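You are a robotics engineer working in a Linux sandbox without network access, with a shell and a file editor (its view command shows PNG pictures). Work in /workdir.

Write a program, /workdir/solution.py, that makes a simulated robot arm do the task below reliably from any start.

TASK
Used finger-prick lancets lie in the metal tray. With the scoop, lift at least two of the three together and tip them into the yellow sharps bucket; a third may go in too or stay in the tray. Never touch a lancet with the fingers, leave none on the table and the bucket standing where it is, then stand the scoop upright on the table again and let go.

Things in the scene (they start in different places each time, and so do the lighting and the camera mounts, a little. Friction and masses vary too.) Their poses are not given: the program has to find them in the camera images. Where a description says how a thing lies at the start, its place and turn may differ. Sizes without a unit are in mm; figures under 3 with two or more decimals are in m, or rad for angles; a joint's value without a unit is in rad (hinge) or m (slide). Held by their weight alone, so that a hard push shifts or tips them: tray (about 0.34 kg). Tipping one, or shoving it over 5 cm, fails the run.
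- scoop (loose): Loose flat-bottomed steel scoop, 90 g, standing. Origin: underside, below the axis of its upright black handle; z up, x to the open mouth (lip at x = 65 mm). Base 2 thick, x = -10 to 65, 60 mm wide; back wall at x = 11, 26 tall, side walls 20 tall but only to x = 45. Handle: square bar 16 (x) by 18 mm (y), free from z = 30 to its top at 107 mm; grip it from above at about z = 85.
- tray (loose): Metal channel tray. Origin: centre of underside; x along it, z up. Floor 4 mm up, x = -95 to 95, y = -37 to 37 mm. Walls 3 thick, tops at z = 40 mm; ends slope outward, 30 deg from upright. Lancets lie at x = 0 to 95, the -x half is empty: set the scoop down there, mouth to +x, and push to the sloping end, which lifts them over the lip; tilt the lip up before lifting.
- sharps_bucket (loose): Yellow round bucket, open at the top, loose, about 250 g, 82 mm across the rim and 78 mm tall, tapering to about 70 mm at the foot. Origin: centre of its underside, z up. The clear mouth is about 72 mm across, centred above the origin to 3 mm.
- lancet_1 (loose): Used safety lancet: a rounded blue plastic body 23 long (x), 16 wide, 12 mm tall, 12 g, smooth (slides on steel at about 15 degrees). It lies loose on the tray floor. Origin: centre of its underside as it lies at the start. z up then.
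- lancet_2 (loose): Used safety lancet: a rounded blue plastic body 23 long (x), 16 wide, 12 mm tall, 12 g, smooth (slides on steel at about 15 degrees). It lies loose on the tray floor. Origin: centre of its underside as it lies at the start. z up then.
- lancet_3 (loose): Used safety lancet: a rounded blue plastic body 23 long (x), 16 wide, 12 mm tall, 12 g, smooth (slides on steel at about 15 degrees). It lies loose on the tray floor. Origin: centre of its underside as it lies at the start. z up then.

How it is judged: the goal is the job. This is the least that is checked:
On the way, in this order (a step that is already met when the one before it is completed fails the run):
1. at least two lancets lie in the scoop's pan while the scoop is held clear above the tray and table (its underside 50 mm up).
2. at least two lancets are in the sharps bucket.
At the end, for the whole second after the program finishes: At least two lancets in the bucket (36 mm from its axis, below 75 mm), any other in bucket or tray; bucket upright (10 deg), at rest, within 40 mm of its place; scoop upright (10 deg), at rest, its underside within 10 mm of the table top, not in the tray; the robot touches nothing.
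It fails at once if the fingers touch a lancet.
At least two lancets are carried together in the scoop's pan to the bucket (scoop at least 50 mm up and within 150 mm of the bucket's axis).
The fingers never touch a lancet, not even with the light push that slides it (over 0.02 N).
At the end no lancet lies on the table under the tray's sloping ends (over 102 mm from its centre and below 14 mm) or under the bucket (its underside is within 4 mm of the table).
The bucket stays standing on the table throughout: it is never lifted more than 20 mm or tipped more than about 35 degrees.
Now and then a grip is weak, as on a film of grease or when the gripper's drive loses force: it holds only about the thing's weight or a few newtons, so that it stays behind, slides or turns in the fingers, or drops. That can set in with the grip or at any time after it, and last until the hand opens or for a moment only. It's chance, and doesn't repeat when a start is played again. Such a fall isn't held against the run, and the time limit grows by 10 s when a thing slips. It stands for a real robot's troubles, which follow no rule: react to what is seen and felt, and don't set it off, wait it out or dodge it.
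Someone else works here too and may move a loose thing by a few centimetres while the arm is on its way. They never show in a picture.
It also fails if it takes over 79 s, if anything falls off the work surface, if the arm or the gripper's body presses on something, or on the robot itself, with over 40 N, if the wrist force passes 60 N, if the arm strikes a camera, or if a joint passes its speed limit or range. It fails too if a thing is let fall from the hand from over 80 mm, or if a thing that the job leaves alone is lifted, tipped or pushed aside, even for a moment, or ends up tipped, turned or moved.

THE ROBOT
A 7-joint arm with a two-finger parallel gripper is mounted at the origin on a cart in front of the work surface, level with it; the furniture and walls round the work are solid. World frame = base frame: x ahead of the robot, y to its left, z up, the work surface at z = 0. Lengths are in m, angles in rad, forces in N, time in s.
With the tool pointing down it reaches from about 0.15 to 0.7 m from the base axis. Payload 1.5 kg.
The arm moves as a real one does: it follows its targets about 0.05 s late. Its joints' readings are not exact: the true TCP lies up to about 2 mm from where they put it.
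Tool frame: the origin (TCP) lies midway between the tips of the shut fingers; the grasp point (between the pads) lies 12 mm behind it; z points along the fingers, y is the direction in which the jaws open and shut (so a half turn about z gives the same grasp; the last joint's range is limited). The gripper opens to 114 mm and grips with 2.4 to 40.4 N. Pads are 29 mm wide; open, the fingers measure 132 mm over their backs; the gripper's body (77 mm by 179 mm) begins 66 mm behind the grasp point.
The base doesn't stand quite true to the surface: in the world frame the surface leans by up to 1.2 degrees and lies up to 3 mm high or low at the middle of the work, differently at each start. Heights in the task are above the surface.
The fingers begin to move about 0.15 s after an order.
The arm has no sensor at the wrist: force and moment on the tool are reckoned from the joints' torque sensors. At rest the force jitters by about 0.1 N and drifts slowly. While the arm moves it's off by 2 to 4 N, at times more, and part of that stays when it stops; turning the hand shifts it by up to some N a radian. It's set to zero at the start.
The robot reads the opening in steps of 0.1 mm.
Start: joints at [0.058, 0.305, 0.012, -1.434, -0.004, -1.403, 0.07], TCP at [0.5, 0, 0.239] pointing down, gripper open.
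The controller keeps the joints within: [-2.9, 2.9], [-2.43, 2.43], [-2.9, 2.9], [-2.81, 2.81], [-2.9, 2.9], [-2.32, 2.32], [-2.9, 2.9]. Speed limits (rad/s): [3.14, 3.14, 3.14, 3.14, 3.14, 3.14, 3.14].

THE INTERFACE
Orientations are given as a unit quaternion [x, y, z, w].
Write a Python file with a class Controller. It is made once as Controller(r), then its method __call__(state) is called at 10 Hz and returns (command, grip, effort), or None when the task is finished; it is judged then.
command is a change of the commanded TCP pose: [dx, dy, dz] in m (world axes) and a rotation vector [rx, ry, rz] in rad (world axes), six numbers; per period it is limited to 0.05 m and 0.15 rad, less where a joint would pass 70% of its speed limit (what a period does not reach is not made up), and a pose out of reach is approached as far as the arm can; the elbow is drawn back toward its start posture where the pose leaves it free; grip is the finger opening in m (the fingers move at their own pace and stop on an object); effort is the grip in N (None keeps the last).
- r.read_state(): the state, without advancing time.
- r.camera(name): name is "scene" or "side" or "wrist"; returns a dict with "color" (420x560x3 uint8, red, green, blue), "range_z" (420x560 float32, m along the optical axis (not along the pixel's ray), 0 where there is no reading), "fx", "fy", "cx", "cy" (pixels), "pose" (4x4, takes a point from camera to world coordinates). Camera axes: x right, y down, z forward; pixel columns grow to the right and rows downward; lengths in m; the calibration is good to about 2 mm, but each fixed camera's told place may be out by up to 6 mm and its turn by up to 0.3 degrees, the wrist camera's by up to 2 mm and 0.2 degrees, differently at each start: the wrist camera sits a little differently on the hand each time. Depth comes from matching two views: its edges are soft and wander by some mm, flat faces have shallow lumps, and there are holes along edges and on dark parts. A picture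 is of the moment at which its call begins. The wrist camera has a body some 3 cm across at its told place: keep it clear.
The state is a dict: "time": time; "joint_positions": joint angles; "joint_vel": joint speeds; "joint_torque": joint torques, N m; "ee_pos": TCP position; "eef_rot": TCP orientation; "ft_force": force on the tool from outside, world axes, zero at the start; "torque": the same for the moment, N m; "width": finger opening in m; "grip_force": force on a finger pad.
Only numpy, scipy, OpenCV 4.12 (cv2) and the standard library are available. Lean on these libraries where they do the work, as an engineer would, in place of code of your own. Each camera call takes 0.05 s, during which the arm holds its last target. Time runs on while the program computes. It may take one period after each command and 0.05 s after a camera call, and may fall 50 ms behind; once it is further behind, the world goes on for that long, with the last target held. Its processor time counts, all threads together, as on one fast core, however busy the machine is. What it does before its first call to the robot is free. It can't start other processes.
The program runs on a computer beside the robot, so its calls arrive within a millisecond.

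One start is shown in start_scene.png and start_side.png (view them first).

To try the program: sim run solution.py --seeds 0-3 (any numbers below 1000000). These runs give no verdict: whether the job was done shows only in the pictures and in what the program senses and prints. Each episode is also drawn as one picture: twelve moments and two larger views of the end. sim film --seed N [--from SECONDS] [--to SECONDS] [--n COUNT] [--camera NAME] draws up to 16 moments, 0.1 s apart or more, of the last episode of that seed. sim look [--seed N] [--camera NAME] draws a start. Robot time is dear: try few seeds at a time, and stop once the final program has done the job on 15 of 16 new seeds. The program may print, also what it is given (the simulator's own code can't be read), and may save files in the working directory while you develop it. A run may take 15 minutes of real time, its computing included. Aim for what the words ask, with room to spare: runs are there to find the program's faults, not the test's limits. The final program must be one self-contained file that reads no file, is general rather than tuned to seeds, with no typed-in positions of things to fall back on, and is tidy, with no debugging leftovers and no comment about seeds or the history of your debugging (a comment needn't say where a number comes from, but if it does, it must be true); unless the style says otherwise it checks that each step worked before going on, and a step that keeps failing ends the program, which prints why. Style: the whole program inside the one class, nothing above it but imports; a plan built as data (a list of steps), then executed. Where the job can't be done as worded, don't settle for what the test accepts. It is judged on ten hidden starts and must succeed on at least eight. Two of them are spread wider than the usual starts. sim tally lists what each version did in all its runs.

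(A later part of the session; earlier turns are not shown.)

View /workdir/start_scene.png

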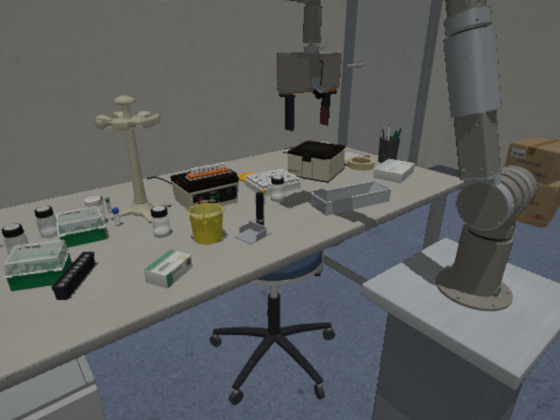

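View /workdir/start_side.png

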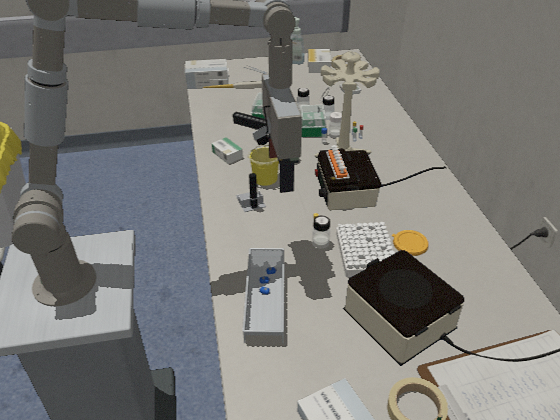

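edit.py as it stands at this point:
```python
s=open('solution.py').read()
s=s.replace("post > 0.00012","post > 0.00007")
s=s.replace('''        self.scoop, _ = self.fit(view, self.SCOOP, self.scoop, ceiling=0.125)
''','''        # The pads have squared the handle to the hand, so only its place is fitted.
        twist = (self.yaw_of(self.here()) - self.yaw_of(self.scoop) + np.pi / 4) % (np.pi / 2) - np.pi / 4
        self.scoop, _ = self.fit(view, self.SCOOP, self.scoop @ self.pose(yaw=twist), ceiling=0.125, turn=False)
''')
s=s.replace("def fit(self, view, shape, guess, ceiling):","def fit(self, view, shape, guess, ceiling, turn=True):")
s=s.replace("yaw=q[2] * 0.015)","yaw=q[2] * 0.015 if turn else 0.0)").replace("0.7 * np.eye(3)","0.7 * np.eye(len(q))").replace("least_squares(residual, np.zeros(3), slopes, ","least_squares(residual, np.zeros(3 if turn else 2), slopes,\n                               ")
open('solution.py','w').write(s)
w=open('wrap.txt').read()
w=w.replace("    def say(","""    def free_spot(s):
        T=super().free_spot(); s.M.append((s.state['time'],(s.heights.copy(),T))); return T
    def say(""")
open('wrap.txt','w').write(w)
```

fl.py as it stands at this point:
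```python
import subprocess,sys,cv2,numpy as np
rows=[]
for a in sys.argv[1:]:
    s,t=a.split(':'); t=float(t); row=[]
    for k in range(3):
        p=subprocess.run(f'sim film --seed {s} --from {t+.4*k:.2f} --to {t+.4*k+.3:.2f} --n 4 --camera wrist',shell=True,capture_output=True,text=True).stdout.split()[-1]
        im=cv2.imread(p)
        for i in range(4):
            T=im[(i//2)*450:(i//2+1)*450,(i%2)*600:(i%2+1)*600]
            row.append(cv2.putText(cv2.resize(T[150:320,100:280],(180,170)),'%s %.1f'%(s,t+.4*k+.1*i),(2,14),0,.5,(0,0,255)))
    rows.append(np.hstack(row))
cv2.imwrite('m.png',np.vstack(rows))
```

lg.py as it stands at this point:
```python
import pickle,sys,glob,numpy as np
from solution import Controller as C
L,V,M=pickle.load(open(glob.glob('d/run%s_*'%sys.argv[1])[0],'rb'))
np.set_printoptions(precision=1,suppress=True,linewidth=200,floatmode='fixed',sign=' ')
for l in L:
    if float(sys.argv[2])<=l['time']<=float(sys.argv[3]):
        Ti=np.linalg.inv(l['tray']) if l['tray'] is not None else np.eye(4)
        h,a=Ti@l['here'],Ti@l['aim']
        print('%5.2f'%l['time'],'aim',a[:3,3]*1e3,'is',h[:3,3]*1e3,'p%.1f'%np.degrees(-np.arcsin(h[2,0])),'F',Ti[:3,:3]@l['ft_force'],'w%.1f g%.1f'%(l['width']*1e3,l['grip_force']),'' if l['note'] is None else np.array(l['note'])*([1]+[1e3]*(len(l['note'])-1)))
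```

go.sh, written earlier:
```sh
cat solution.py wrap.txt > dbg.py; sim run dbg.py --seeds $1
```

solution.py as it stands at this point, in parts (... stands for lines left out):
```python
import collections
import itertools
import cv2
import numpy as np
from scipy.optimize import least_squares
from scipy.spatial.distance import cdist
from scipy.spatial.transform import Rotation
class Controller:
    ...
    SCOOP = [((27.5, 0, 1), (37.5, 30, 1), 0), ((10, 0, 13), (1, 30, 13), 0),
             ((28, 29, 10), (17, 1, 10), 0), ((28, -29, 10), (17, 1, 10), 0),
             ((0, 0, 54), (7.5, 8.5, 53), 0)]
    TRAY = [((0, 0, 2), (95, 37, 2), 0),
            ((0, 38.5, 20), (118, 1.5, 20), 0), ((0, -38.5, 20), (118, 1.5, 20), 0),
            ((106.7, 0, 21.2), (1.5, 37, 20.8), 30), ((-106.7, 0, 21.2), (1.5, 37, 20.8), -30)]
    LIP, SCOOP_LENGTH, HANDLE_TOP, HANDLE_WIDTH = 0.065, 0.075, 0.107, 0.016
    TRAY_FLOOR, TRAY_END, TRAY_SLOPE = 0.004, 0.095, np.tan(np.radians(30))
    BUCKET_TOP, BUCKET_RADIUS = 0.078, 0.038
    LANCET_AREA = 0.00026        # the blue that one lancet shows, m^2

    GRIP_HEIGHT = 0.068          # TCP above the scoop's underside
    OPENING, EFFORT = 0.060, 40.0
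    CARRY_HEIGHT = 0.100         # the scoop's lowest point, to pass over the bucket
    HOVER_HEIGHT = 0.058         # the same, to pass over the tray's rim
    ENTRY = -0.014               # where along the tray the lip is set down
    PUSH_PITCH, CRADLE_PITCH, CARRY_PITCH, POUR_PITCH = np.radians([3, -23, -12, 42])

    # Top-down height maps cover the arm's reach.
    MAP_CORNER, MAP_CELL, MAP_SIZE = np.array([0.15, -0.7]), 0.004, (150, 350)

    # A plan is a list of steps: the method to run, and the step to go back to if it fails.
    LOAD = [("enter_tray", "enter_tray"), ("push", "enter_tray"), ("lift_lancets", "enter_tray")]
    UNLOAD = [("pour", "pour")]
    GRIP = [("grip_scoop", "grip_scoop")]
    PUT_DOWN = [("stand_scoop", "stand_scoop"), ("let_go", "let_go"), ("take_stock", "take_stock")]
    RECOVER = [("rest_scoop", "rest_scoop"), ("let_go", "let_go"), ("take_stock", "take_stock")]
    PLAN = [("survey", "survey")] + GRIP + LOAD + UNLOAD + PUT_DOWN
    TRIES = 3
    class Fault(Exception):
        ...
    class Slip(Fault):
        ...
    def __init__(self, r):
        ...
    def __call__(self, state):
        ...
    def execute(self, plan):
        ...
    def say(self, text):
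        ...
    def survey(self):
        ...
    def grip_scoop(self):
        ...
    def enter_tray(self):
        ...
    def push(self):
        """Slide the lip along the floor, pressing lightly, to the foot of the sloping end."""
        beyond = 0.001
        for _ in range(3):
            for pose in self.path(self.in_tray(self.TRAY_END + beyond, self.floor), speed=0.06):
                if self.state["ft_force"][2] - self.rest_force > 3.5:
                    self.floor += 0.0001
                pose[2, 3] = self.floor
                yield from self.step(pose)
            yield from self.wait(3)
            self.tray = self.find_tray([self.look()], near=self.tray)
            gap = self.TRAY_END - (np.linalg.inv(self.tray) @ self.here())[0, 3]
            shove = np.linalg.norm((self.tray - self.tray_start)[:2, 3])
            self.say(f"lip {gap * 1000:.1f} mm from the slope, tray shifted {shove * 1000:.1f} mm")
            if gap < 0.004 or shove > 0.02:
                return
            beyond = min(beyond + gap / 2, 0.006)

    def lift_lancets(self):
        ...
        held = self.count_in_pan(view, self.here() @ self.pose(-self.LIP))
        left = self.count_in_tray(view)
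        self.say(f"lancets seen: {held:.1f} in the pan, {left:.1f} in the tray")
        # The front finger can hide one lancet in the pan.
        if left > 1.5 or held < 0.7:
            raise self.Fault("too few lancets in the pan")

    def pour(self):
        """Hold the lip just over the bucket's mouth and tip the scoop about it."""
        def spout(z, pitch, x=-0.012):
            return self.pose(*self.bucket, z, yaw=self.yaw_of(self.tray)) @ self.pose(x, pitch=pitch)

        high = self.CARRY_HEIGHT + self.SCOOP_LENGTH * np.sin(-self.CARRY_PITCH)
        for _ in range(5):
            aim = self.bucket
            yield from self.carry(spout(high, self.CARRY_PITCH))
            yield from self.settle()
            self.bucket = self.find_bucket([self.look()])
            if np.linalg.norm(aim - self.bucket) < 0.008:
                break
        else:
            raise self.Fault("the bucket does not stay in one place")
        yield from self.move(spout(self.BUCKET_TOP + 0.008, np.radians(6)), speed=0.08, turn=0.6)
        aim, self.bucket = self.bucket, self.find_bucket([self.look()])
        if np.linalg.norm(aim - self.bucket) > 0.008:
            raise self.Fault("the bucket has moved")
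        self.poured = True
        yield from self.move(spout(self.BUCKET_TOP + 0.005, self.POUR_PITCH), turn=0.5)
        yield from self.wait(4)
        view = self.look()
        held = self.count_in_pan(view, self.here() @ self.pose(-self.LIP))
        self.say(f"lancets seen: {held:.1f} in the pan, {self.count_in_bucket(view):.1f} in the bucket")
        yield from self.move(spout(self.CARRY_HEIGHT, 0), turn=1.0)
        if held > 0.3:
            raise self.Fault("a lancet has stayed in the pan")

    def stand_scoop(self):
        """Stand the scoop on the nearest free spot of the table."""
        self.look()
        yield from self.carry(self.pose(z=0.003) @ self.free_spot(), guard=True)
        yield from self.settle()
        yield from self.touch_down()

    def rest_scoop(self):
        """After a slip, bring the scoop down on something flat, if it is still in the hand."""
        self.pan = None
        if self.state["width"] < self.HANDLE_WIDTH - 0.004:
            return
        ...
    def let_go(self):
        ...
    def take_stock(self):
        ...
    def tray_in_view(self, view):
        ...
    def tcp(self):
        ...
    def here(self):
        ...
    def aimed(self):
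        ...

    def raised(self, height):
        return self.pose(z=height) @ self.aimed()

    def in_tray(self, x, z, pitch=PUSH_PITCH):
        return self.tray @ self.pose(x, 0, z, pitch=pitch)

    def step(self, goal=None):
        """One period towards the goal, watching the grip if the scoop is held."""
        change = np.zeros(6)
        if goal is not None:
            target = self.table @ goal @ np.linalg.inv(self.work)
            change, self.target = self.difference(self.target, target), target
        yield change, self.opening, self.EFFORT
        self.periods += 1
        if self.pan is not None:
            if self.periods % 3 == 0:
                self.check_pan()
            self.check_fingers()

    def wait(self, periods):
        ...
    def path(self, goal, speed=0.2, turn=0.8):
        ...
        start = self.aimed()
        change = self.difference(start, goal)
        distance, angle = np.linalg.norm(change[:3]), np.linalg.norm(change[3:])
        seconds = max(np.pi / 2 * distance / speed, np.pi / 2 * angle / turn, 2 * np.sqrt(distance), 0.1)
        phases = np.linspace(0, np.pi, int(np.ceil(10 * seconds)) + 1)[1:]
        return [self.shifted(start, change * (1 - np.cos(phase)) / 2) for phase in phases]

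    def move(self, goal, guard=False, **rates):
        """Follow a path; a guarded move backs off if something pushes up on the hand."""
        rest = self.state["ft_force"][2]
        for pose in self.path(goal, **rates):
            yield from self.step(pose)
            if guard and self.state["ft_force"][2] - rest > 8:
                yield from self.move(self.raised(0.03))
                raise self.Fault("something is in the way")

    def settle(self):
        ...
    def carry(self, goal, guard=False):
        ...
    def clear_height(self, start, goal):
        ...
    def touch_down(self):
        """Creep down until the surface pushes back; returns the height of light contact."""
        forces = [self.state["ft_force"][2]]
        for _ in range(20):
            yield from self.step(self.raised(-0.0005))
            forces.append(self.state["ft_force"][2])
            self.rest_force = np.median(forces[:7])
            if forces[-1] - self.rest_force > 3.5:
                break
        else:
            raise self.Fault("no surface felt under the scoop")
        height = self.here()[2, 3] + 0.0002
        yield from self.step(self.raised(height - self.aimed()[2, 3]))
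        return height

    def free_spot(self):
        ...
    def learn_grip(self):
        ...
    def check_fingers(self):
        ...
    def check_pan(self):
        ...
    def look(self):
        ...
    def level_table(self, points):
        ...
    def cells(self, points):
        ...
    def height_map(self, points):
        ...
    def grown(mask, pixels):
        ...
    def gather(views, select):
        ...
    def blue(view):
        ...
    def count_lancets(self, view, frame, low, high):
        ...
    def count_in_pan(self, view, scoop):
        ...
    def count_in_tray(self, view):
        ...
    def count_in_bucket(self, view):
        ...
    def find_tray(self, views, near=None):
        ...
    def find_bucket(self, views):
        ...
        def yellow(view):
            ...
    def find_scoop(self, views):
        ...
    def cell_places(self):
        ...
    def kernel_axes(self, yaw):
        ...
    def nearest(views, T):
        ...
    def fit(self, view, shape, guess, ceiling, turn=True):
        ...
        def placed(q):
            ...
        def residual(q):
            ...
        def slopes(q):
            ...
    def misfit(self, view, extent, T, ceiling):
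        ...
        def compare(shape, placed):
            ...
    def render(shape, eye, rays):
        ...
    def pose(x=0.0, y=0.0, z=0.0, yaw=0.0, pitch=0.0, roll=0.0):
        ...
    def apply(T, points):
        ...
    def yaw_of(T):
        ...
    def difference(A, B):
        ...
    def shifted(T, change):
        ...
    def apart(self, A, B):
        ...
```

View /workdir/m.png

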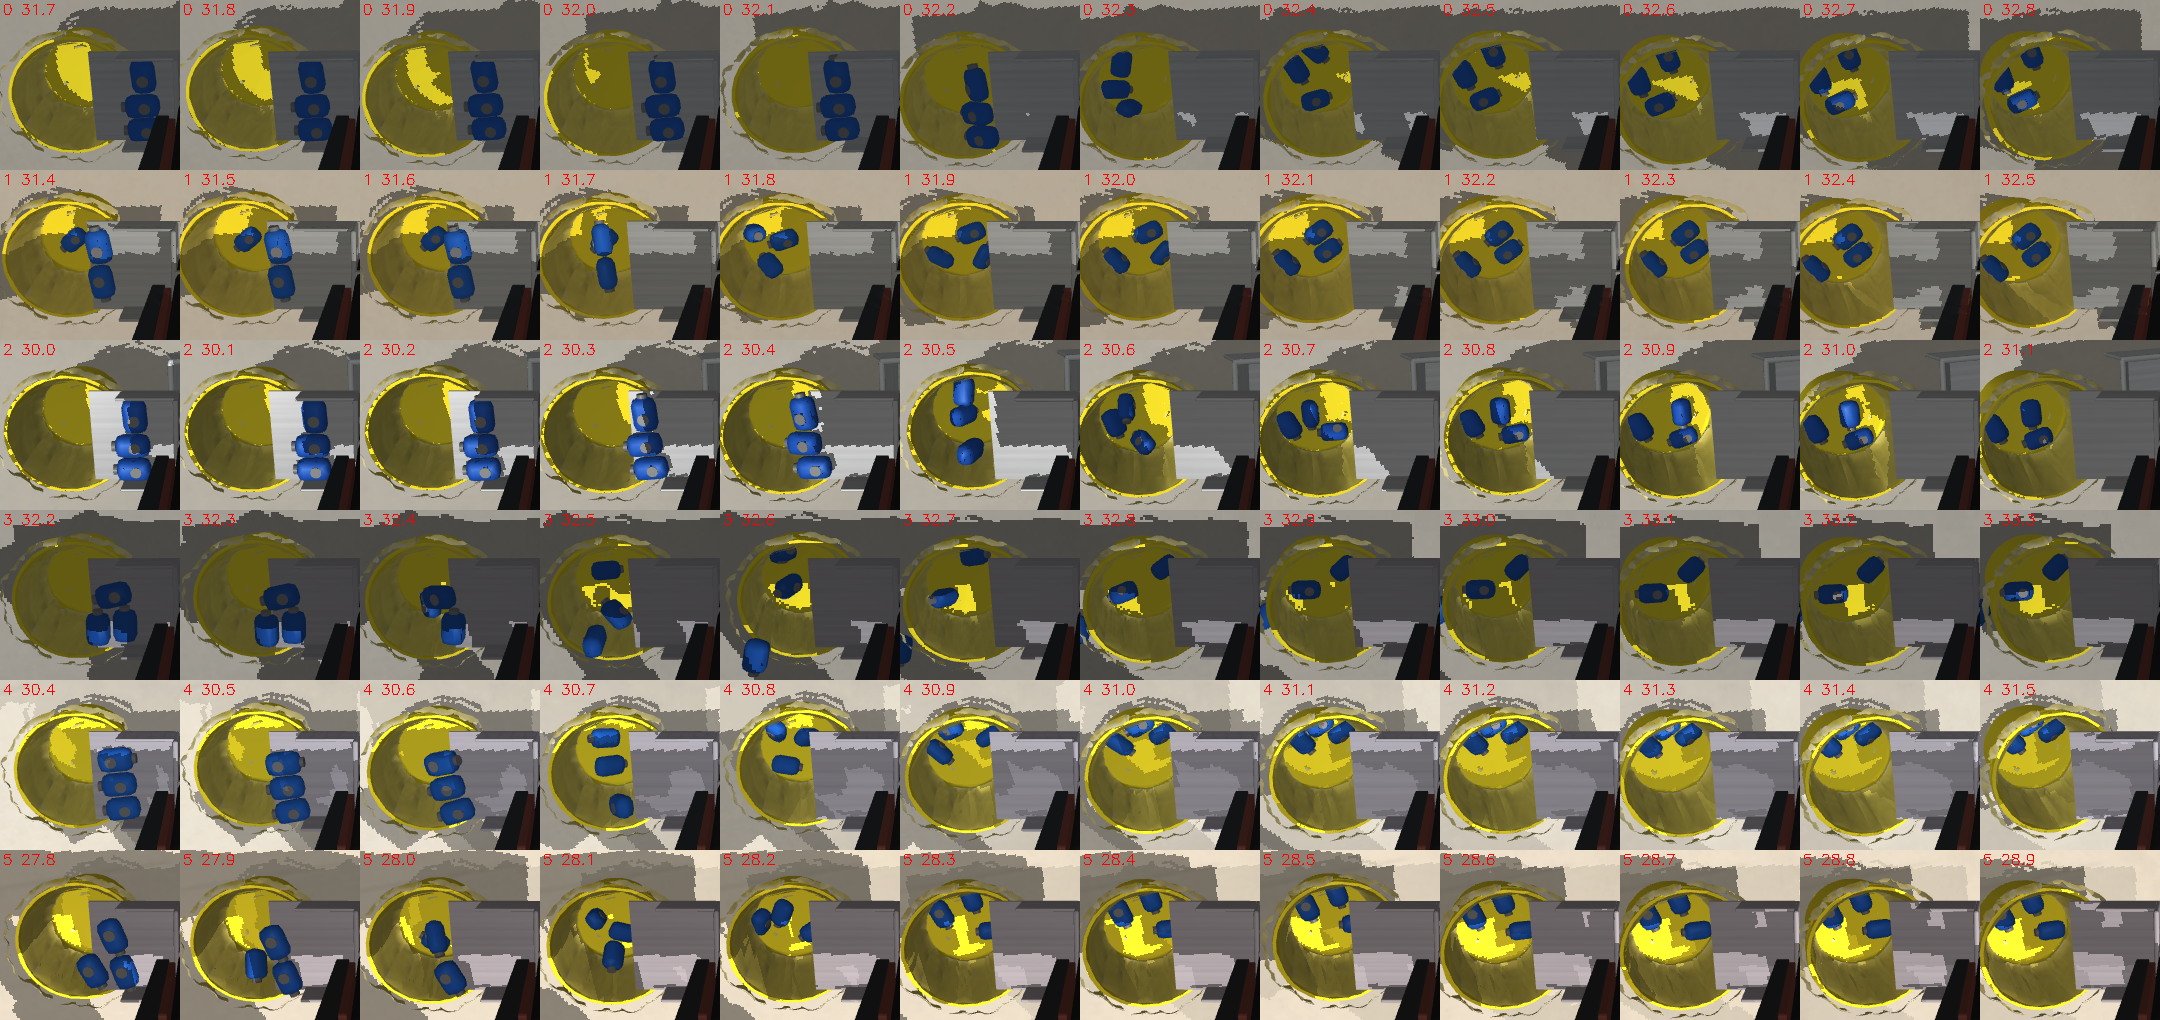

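```bash
cd /workdir; cat > edit.py <<'E'
s=open('solution.py').read()
def sub(a,b,new):
    global s
    i=s.index(a); j=s.index(b,i); s=s[:i]+new+s[j:]
def rep(a,b):
    global s
    assert a in s,a
    s=s.replace(a,b)
sub("    def pour(self):","    def stand_scoop",'''    def pour(self):
        """Tip the scoop about its lip, which dips into the middle of the bucket's mouth.

        The drop is then as short as it can be, and the pan covers half the mouth against a rebound.
        """
        def spout(z, pitch):
            return self.pose(*self.bucket, z, yaw=self.yaw_of(self.tray)) @ self.pose(-0.004, pitch=pitch)

        high = self.CARRY_HEIGHT + self.SCOOP_LENGTH * np.sin(-self.CARRY_PITCH)
        for _ in range(5):
            aim = self.bucket
            yield from self.carry(spout(high, self.CARRY_PITCH))
            yield from self.settle()
            self.bucket = self.find_bucket([self.look()])
            if np.linalg.norm(aim - self.bucket) < 0.008:
                break
        else:
            raise self.Fault("the bucket does not stay in one place")
        yield from self.move(spout(self.BUCKET_TOP + 0.005, 0), smooth=True, speed=0.06, turn=0.4)
        yield from self.wait(2)
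        self.check_pan()
        aim, self.bucket = self.bucket, self.find_bucket([self.look()])
        if np.linalg.norm(aim - self.bucket) > 0.006:
            raise self.Fault("the bucket has moved")
        self.poured = True
        yield from self.move(spout(self.BUCKET_TOP - 0.002, self.SLIDE_PITCH), smooth=True, turn=0.3)
        yield from self.move(spout(self.BUCKET_TOP - 0.002, self.POUR_PITCH), turn=0.6)
        yield from self.wait(2)
        view = self.look()
        held = self.count_in_pan(view, self.here() @ self.pose(-self.LIP))
        self.say(f"lancets seen: {held:.1f} in the pan, {self.count_in_bucket(view):.1f} in the bucket")
        yield from self.move(spout(self.CARRY_HEIGHT, 0), turn=1.0)
        if held > 0.3:
            raise self.Fault("a lancet has stayed in the pan")

''')
rep("PUSH_PITCH, CRADLE_PITCH, CARRY_PITCH, POUR_PITCH = np.radians([3, -23, -12, 42])","PUSH_PITCH, CRADLE_PITCH, CARRY_PITCH, SLIDE_PITCH, POUR_PITCH = np.radians([3, -23, -12, 23, 36])")
rep('''    def step(self, goal=None):
        """One period towards the goal, watching the grip if the scoop is held."""''','''    def step(self, goal=None, smooth=False):
        """One period towards the goal, watching the grip if the scoop is held.

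        A picture halts the arm for a moment, so a smooth step watches the fingers only.
        """''')
rep("if self.periods % 3 == 0:","if self.periods % 3 == 0 and not smooth:")
rep("def move(self, goal, guard=False, **rates):","def move(self, goal, guard=False, smooth=False, **rates):")
rep("            yield from self.step(pose)\n            if guard","            yield from self.step(pose, smooth)\n            if guard")
rep('''        beyond = 0.001
''','''        beyond, trim = 0.001, 0.0
''')
rep('''                if self.state["ft_force"][2] - self.rest_force > 3.5:
                    self.floor += 0.0001
                pose[2, 3] = self.floor
''','''                if self.state["ft_force"][2] - self.rest_force > 6:
                    self.floor += 0.0001
                trim = np.clip(trim + 0.25 * (self.floor - self.here()[2, 3]), -0.001, 0.001)
                pose[2, 3] = self.floor + trim
''')
rep("height = self.here()[2, 3] + 0.0002","height = self.here()[2, 3] + 0.0003")
open('solution.py','w').write(s)
E
python3 edit.py; sed -i 's/sim run dbg.py --seeds $1/sim run dbg.py --seeds $1 > out.txt; grep -vE "\\] (tray|bucket|scoop|work) |: done|drawn" out.txt/' go.sh; sh go.sh 6-11
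```

```text
seed 6: ran (42.6 s, 1.3 s of it while the program computed)
  peaks (forces smoothed over 0.04 s; joint_speed as a share of its limit): {'wrist_N': 5.77, 'joint_speed': 0.45}
  printed:
    [ 20.1 s] lip -0.1 mm from the slope, tray shifted 0.5 mm
    [ 24.2 s] lancets seen: 2.3 in the pan, 0.0 in the tray
    [ 32.9 s] lancets seen: 0.0 in the pan, 2.1 in the bucket
    [ 41.2 s] lancets seen: 0.0 in the pan, 2.8 in the bucket
    [ 41.2 s] the lancets are in the bucket and the scoop stands on the table
    d/run9_4396.pkl
seed 7: ran (42.68 s, 1.23 s of it while the program computed)
  peaks (forces smoothed over 0.04 s; joint_speed as a share of its limit): {'wrist_N': 5.87, 'joint_speed': 0.44}
  printed:
    [ 21.7 s] lip 0.2 mm from the slope, tray shifted 0.2 mm
    [ 25.8 s] lancets seen: 2.7 in the pan, 0.0 in the tray
    [ 32.7 s] lancets seen: 0.0 in the pan, 0.9 in the bucket
    [ 41.3 s] lancets seen: 0.0 in the pan, 1.8 in the bucket
    [ 41.3 s] the lancets are in the bucket and the scoop stands on the table
    d/run10_1705.pkl
seed 8: ran (41.72 s, 2.17 s of it while the program computed)
  peaks (forces smoothed over 0.04 s; joint_speed as a share of its limit): {'wrist_N': 6.77, 'joint_speed': 0.49}; upsets: ['scoop was moved 16 mm at 4.6 s']
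  printed:
    [ 20.5 s] lip 0.3 mm from the slope, tray shifted 0.8 mm
    [ 24.7 s] lancets seen: 2.4 in the pan, 0.0 in the tray
    [ 31.7 s] lancets seen: 0.0 in the pan, 1.3 in the bucket
    [ 40.3 s] lancets seen: 0.0 in the pan, 2.6 in the bucket
    [ 40.3 s] the lancets are in the bucket and the scoop stands on the table
    d/run11_100.pkl
seed 9: ran (43.43 s, 2.33 s of it while the program computed)
  peaks (forces smoothed over 0.04 s; joint_speed as a share of its limit): {'wrist_N': 5.53, 'joint_speed': 0.51}; upsets: ['scoop was moved 22 mm at 4.4 s']
  printed:
    [ 21.9 s] lip 0.6 mm from the slope, tray shifted 1.1 mm
    [ 26.1 s] lancets seen: 1.8 in the pan, 0.0 in the tray
    [ 33.8 s] lancets seen: 0.0 in the pan, 1.6 in the bucket
    [ 42.0 s] lancets seen: 0.0 in the pan, 2.2 in the bucket
    [ 42.0 s] the lancets are in the bucket and the scoop stands on the table
    d/run12_6628.pkl
seed 10: ran (43.38 s, 1.38 s of it while the program computed)
  peaks (forces smoothed over 0.04 s; joint_speed as a share of its limit): {'wrist_N': 6.79, 'joint_speed': 0.47}
  printed:
    [ 21.2 s] lip -0.0 mm from the slope, tray shifted 1.0 mm
    [ 25.3 s] lancets seen: 2.5 in the pan, 0.0 in the tray
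    [ 33.5 s] lancets seen: 0.0 in the pan, 1.6 in the bucket
    [ 42.0 s] lancets seen: 0.0 in the pan, 2.9 in the bucket
    [ 42.0 s] the lancets are in the bucket and the scoop stands on the table
    d/run13_386.pkl
seed 11: ran (43.38 s, 1.58 s of it while the program computed)
  peaks (forces smoothed over 0.04 s; joint_speed as a share of its limit): {'wrist_N': 7.21, 'joint_speed': 0.5}
  printed:
    [ 21.0 s] lip 0.7 mm from the slope, tray shifted 1.6 mm
    [ 25.1 s] lancets seen: 2.3 in the pan, 0.0 in the tray
    [ 33.5 s] lancets seen: 0.0 in the pan, 1.9 in the bucket
    [ 42.0 s] lancets seen: 0.0 in the pan, 2.7 in the bucket
    [ 42.0 s] the lancets are in the bucket and the scoop stands on the table
    d/run14_3087.pkl
6 run
```

```bash
cd /workdir; cat > ends.py <<'E'
import glob,sys,cv2,numpy as np,os
I=[]
for s in sys.argv[1:]:
    p=max(glob.glob(f'pics/film_*_{s}.png'),key=os.path.getmtime); a=cv2.imread(p)[675:]
    I.append(cv2.putText(np.hstack([a[20:330,90:510],a[90:400,720:1040]]),s,(5,25),0,.9,(0,0,255),2))
while len(I)%3: I.append(I[0]*0)
cv2.imwrite('m.png',np.vstack([np.hstack(I[k:k+3]) for k in range(0,len(I),3)]))
E
python3 fl.py 7:30.2 9:31.2 10:31.0; cp m.png m2.png; python3 ends.py 6 7 8 9 10 11;  python3 lg.py 10 28 33
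```

View /workdir/m.png

View /workdir/m2.png

```text
28.08 aim [232.3  -7.8 115.6] is [231.3  -7.9 116.0] p-11.8 F [-2.5  0.0 -0.7] w15.8 g40.0 
28.18 aim [232.3  -7.8 115.6] is [232.2  -7.2 116.2] p-11.9 F [-1.1  0.8 -0.1] w15.8 g40.0 [1578.0    0.1   -0.0]
28.33 aim [231.9  -7.5 115.7] is [231.9  -7.5 116.7] p-12.0 F [-0.1 -1.0 -0.5] w15.8 g40.0 
28.48 aim [231.8  -7.6 112.8] is [232.0  -7.2 116.5] p-11.9 F [-0.2 -0.0  0.1] w15.8 g40.0 
28.58 aim [231.7  -7.8 108.3] is [231.0  -7.6 115.0] p-11.1 F [-0.3 -0.1 -1.4] w15.8 g40.0 
28.68 aim [231.5  -8.0 102.8] is [229.6  -9.2 111.7] p-9.8 F [-0.8  1.0 -1.4] w15.8 g40.0 
28.78 aim [231.3  -8.3  96.9] is [230.1 -10.5 107.3] p-8.0 F [-0.1  0.4 -2.3] w15.8 g40.0 
28.88 aim [231.2  -8.5  91.4] is [234.0 -11.3 102.4] p-6.4 F [-0.7  0.4  0.6] w15.8 g40.0 
28.98 aim [231.0  -8.7  86.9] is [236.8 -10.5  96.7] p-4.5 F [-0.5 -0.4 -0.5] w15.8 g40.0 
29.08 aim [230.9  -8.8  84.0] is [236.1 -10.6  91.6] p-2.7 F [-0.3 -0.9 -1.1] w15.8 g40.0 
29.18 aim [230.9  -8.9  83.0] is [235.9 -10.7  87.5] p-1.3 F [ 0.1 -0.4  0.1] w15.8 g40.0 
29.28 aim [230.9  -8.9  83.0] is [234.4 -10.3  84.8] p-0.5 F [-0.8  1.8  0.3] w15.8 g40.0 
29.38 aim [230.9  -8.9  83.0] is [232.8 -10.0  83.7] p-0.2 F [-0.0 -0.4 -0.4] w15.8 g40.0 
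29.48 aim [230.8  -8.9  83.0] is [231.6 -10.0  83.5] p-0.2 F [ 0.5 -0.9 -1.6] w15.8 g40.0 [1576.0    0.1   -0.0]
29.73 aim [230.8  -8.9  82.9] is [230.9  -9.8  83.0] p-0.1 F [-0.2  0.4 -1.2] w15.8 g40.0 
29.83 aim [230.9  -8.9  82.7] is [230.7  -9.3  82.5] p0.2 F [-0.3  0.3 -0.7] w15.8 g40.0 
29.93 aim [230.9  -8.9  82.5] is [230.6  -8.2  81.7] p0.7 F [ 0.1 -0.4 -0.3] w15.8 g40.0 
30.03 aim [230.9  -8.9  82.2] is [230.5  -7.1  80.9] p1.4 F [-0.7  0.1 -0.4] w15.8 g40.0 
30.13 aim [230.9  -8.9  81.8] is [230.7  -8.0  81.1] p2.3 F [-0.8  1.0 -0.8] w15.8 g40.0 
30.23 aim [230.9  -8.9  81.4] is [231.0  -8.6  81.2] p3.4 F [ 0.2  0.8 -1.6] w15.8 g40.0 
30.33 aim [230.9  -8.9  81.0] is [231.2  -9.0  81.1] p4.6 F [-0.7  0.4 -1.6] w15.8 g40.0 
30.43 aim [231.0  -8.9  80.5] is [231.4  -9.2  80.9] p6.0 F [-0.1  0.1 -0.5] w15.8 g40.0 
30.53 aim [231.0  -8.9  80.0] is [231.5  -9.4  80.5] p7.5 F [ 0.5  0.5 -3.0] w15.8 g40.0 
30.63 aim [231.0  -9.0  79.5] is [231.6  -9.6  80.1] p9.0 F [ 0.3  0.6 -1.2] w15.8 g40.0 
30.73 aim [231.1  -9.0  79.0] is [231.7  -9.7  79.6] p10.6 F [-0.1  0.6 -1.9] w15.8 g40.0 
30.83 aim [231.1  -9.0  78.5] is [231.7  -9.8  79.1] p12.3 F [-1.8 -1.3 -1.6] w15.8 g40.0 
30.93 aim [231.1  -9.0  78.1] is [231.8  -9.7  78.6] p13.9 F [-0.2 -0.3 -2.4] w15.8 g40.0 
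31.03 aim [231.1  -9.0  77.6] is [231.8  -9.7  78.1] p15.5 F [-0.4 -1.0 -1.3] w15.8 g40.0 
31.13 aim [231.1  -9.0  77.2] is [231.8  -9.7  77.6] p17.0 F [-0.9 -1.0 -0.6] w15.8 g40.0 
31.23 aim [231.2  -9.0  76.9] is [231.8  -9.7  77.2] p18.3 F [-0.3 -0.0 -1.0] w15.8 g40.0 
31.33 aim [231.2  -9.0  76.6] is [231.8  -9.7  76.9] p19.6 F [-0.4  0.4  0.2] w15.8 g40.0 
31.43 aim [231.2  -9.0  76.3] is [231.8  -9.7  76.6] p20.6 F [-0.5 -0.8 -1.7] w15.8 g40.0 
31.53 aim [231.2  -9.0  76.1] is [231.8  -9.7  76.3] p21.5 F [-1.5 -1.1 -0.8] w15.8 g40.0 
31.63 aim [231.2  -9.0  76.0] is [231.8  -9.7  76.1] p22.2 F [-0.3  0.3 -0.5] w15.8 g40.0 
31.73 aim [231.2  -9.0  76.0] is [231.7  -9.7  75.9] p22.6 F [-0.4  0.0 -1.2] w15.8 g40.0 
31.83 aim [231.2  -9.0  76.0] is [231.7  -9.6  75.9] p22.9 F [ 0.4  0.6 -1.3] w15.8 g40.0 
31.93 aim [231.2  -9.0  76.0] is [229.9 -10.1  76.2] p23.4 F [-2.2 -0.1 -0.5] w15.8 g40.0 
32.03 aim [231.2  -9.0  76.0] is [226.3 -10.9  76.8] p25.3 F [-0.7 -0.0 -0.7] w15.8 g40.0 [3134.0   -0.1   -0.1]
32.18 aim [231.2  -9.0  76.0] is [230.4  -9.8  76.6] p28.1 F [-2.1 -0.1  0.2] w15.8 g40.0 
32.28 aim [231.2  -9.0  76.0] is [230.0  -9.9  76.0] p31.2 F [-0.6  0.9 -1.0] w15.8 g40.0 
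32.38 aim [231.2  -9.0  76.0] is [234.6  -9.0  75.1] p33.8 F [-0.9  0.2 -0.5] w15.8 g40.0 [3138.0   -0.1   -0.1]
32.53 aim [231.2  -9.0  76.0] is [232.4  -9.4  76.0] p35.6 F [-0.3 -0.1 -0.4] w15.8 g40.0 
32.63 aim [231.2  -9.0  76.0] is [231.0  -9.8  75.7] p35.9 F [ 0.4 -0.1 -1.1] w15.8 g40.0 
32.73 aim [231.1  -9.1  76.4] is [231.1 -10.2  76.2] p35.9 F [-0.8 -1.1 -1.1] w15.8 g40.0 [3131.0   -0.1   -0.1]
32.93 aim [231.1  -9.1  78.1] is [233.0  -9.9  74.7] p35.4 F [ 0.3 -0.7 -1.5] w15.8 g40.0
```

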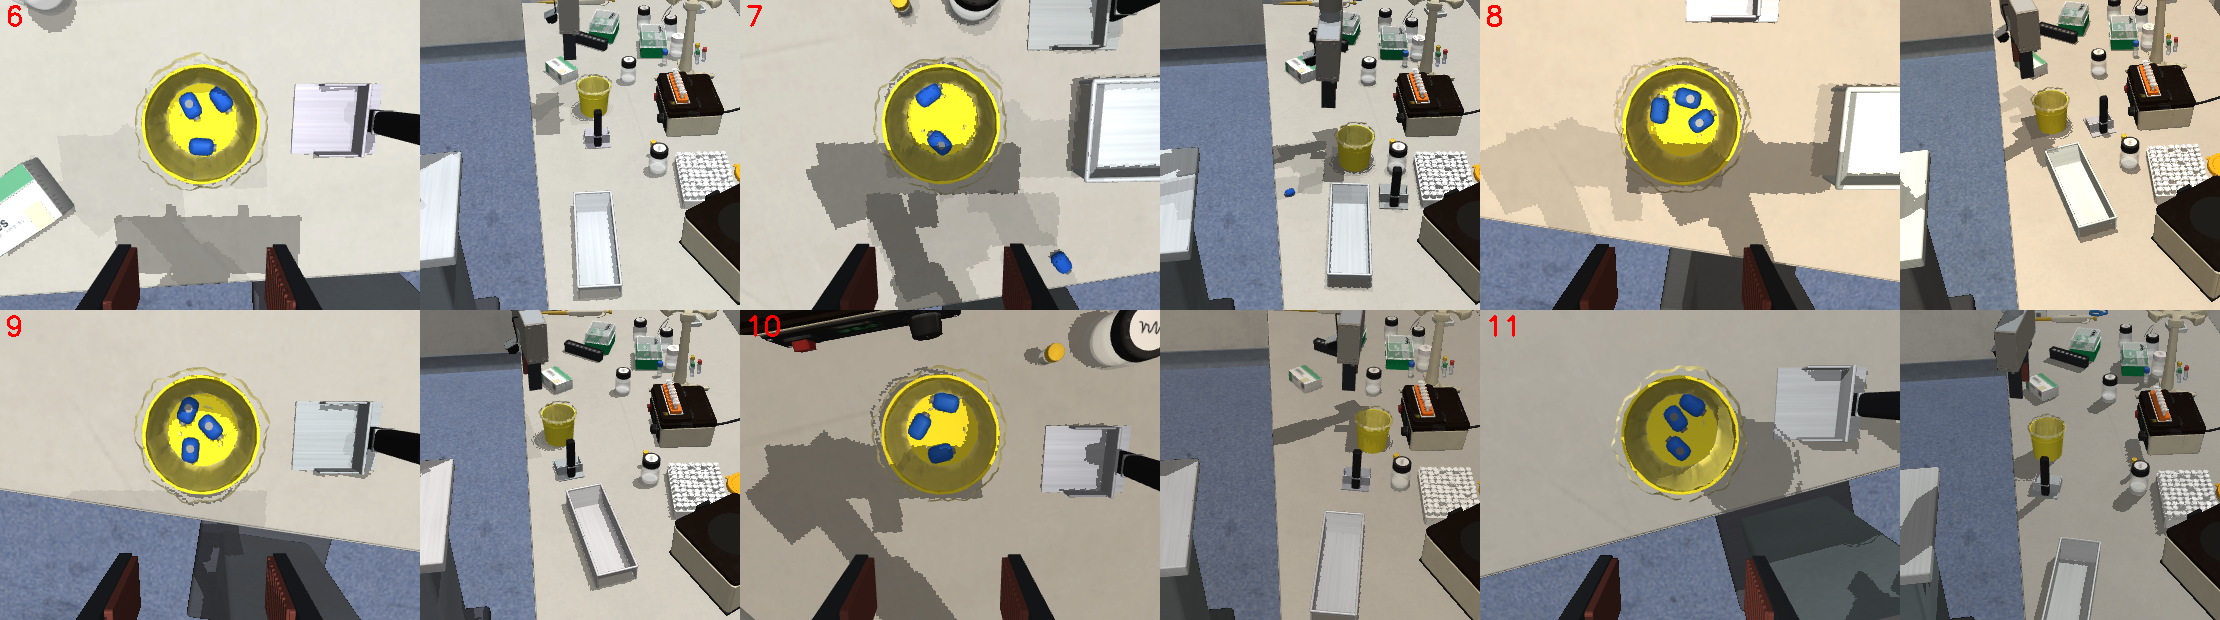

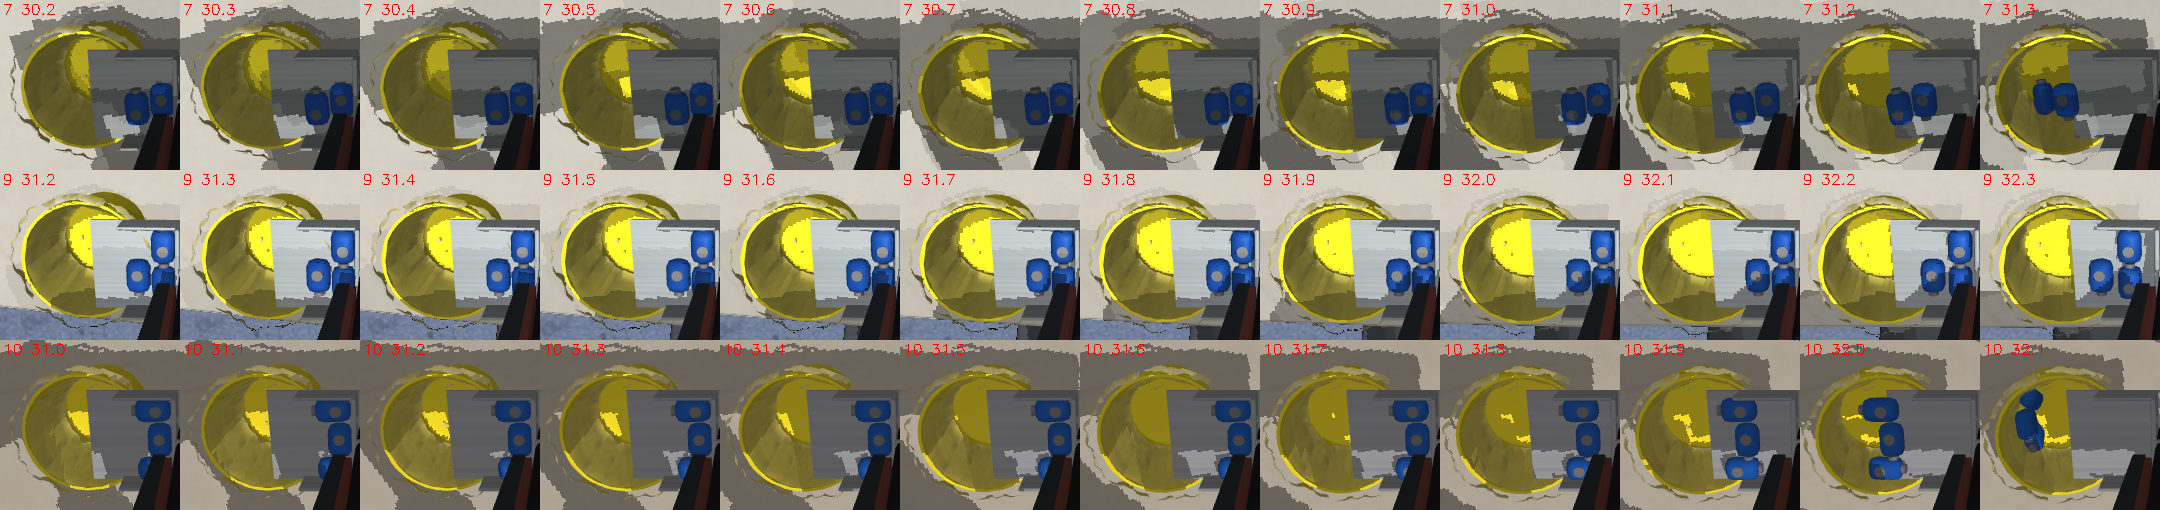

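```bash
cd /workdir; python3 fl.py 7:22.0 7:23.2 7:24.4 7:25.6 7:26.8; python3 lg.py 10 24 28.1
```

View /workdir/m.png

```text
24.08 aim [113.1  -0.0  36.1] is [115.7  -0.2  36.0] p-23.0 F [-1.3  0.0 -1.4] w15.8 g40.0 
24.18 aim [110.1  -0.0  38.0] is [116.0  -0.5  36.2] p-23.0 F [ 0.1 -1.3 -1.0] w15.8 g40.0 
24.28 aim [105.4  -0.0  41.0] is [ 113.8    0.2   36.2] p-22.8 F [ 0.5  0.1 -1.1] w15.8 g40.0 [1120.0   -0.1   -0.2]
24.43 aim [99.2 -0.0 45.0] is [ 108.9    0.9   38.1] p-22.2 F [-1.2  1.1 -0.9] w15.8 g40.0 
24.53 aim [91.8 -0.0 49.8] is [ 101.9    0.3   42.3] p-21.2 F [-0.8 -0.6 -1.6] w15.8 g40.0 
24.63 aim [83.7 -0.0 55.0] is [94.8 -0.0 47.5] p-20.0 F [-0.7  0.8  0.1] w15.8 g40.0 [1121.0   -0.1   -0.2]
24.78 aim [ 75.4   0.0  60.4] is [ 87.7   0.6  52.9] p-18.8 F [-0.8  0.1 -0.8] w15.8 g40.0 
24.88 aim [67.3 -0.0 65.6] is [79.1 -0.3 58.5] p-17.4 F [ 0.2 -2.0 -1.1] w15.8 g40.0 
24.98 aim [59.9 -0.0 70.4] is [70.9 -0.3 64.1] p-16.1 F [-1.0 -0.1 -0.7] w15.8 g40.0 [1111.0   -0.0   -0.1]
25.13 aim [ 53.7   0.0  74.4] is [ 63.9   0.5  68.7] p-15.0 F [ 0.8  0.4 -2.0] w15.8 g40.0 
25.23 aim [49.0 -0.0 77.4] is [56.5 -0.4 73.2] p-13.8 F [-0.2 -0.4 -0.4] w15.8 g40.0 
25.33 aim [46.0 -0.0 79.4] is [51.1 -0.4 77.0] p-13.0 F [ 0.2 -0.3 -0.7] w15.8 g40.0 [1105.0   -0.1   -0.0]
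25.48 aim [ 45.0   0.0  80.0] is [ 47.7   0.0  79.1] p-12.4 F [-0.2 -0.8  0.8] w15.8 g40.0 
25.58 aim [ 45.0   0.0  80.0] is [45.4 -0.4 80.4] p-12.0 F [-1.0 -0.7  0.2] w15.8 g40.0 
25.68 aim [ 45.0   0.0  80.0] is [45.0 -0.3 80.7] p-12.0 F [-1.2 -0.4 -1.6] w15.8 g40.0 [1103.0   -0.1   -0.0]
25.83 aim [45.1 -0.0 85.0] is [45.0 -0.2 80.5] p-11.9 F [-1.0 -0.0 -1.8] w15.8 g40.0 
25.98 aim [45.1 -0.0 97.7] is [ 45.2   0.5  82.6] p-12.0 F [-1.5  1.1 -1.8] w15.8 g40.0 
26.08 aim [ 45.1  -0.0 110.3] is [ 45.3   0.6  91.7] p-12.0 F [-0.2  0.3 -2.0] w15.8 g40.0 [1104.0   -0.0   -0.1]
26.23 aim [ 45.1  -0.0 115.5] is [  45.6    0.6  105.0] p-12.0 F [-0.4  0.6 -1.9] w15.8 g40.0 
26.33 aim [ 48.3  -0.2 115.5] is [ 44.7  -1.6 114.6] p-11.8 F [ 0.5 -1.1 -0.4] w15.8 g40.0 
26.43 aim [ 57.6  -0.6 115.5] is [ 45.5  -1.0 117.2] p-11.9 F [-0.4 -0.3 -1.4] w15.8 g40.0 [1102.0   -0.1   -0.3]
26.58 aim [ 72.5  -1.2 115.5] is [ 48.4  -2.2 117.3] p-11.7 F [-2.4 -1.0 -1.7] w15.8 g40.0 
26.68 aim [ 91.9  -2.0 115.5] is [ 57.6  -1.3 116.7] p-11.6 F [-1.8 -0.5 -1.7] w15.8 g40.0 
26.78 aim [114.5  -2.9 115.6] is [ 80.6  -2.7 116.8] p-11.9 F [-2.1 -0.5 -0.6] w15.8 g40.0 [1097.0   -0.1   -0.2]
26.93 aim [138.7  -3.9 115.6] is [101.6  -4.0 116.0] p-11.7 F [-2.5 -1.3 -2.8] w15.8 g40.0 
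27.03 aim [162.9  -4.9 115.6] is [121.6  -5.1 116.3] p-11.7 F [-0.9 -0.9 -2.7] w15.8 g40.0 
27.13 aim [185.5  -5.9 115.6] is [152.7  -5.8 116.6] p-11.9 F [-0.8 -1.1 -1.2] w15.8 g40.0 [1574.0   -0.0   -0.2]
27.28 aim [204.9  -6.7 115.6] is [169.6  -6.0 115.9] p-11.6 F [-3.0 -0.9 -0.9] w15.8 g40.0 
27.38 aim [219.8  -7.3 115.6] is [190.9  -7.9 116.3] p-11.7 F [-1.4  1.0 -0.2] w15.8 g40.0 
27.48 aim [229.1  -7.7 115.6] is [217.4  -7.7 117.6] p-12.4 F [ 2.5  0.5 -1.1] w15.8 g40.0 [1418.0   -0.0   -0.2]
27.63 aim [232.3  -7.8 115.6] is [221.8  -7.9 115.8] p-11.6 F [-4.1  0.5 -0.8] w15.8 g40.0 
27.73 aim [232.3  -7.8 115.6] is [226.0  -8.4 115.9] p-11.7 F [-1.2 -0.7 -2.1] w15.8 g40.0 
27.83 aim [232.3  -7.8 115.6] is [233.8  -8.0 116.3] p-11.9 F [-0.7 -0.6 -0.7] w15.8 g40.0 [1575.0   -0.0   -0.1]
27.98 aim [232.3  -7.8 115.6] is [233.0  -7.0 116.1] p-11.8 F [-1.6 -1.2 -1.2] w15.8 g40.0 
28.08 aim [232.3  -7.8 115.6] is [231.3  -7.9 116.0] p-11.8 F [-2.5  0.0 -0.7] w15.8 g40.0
```

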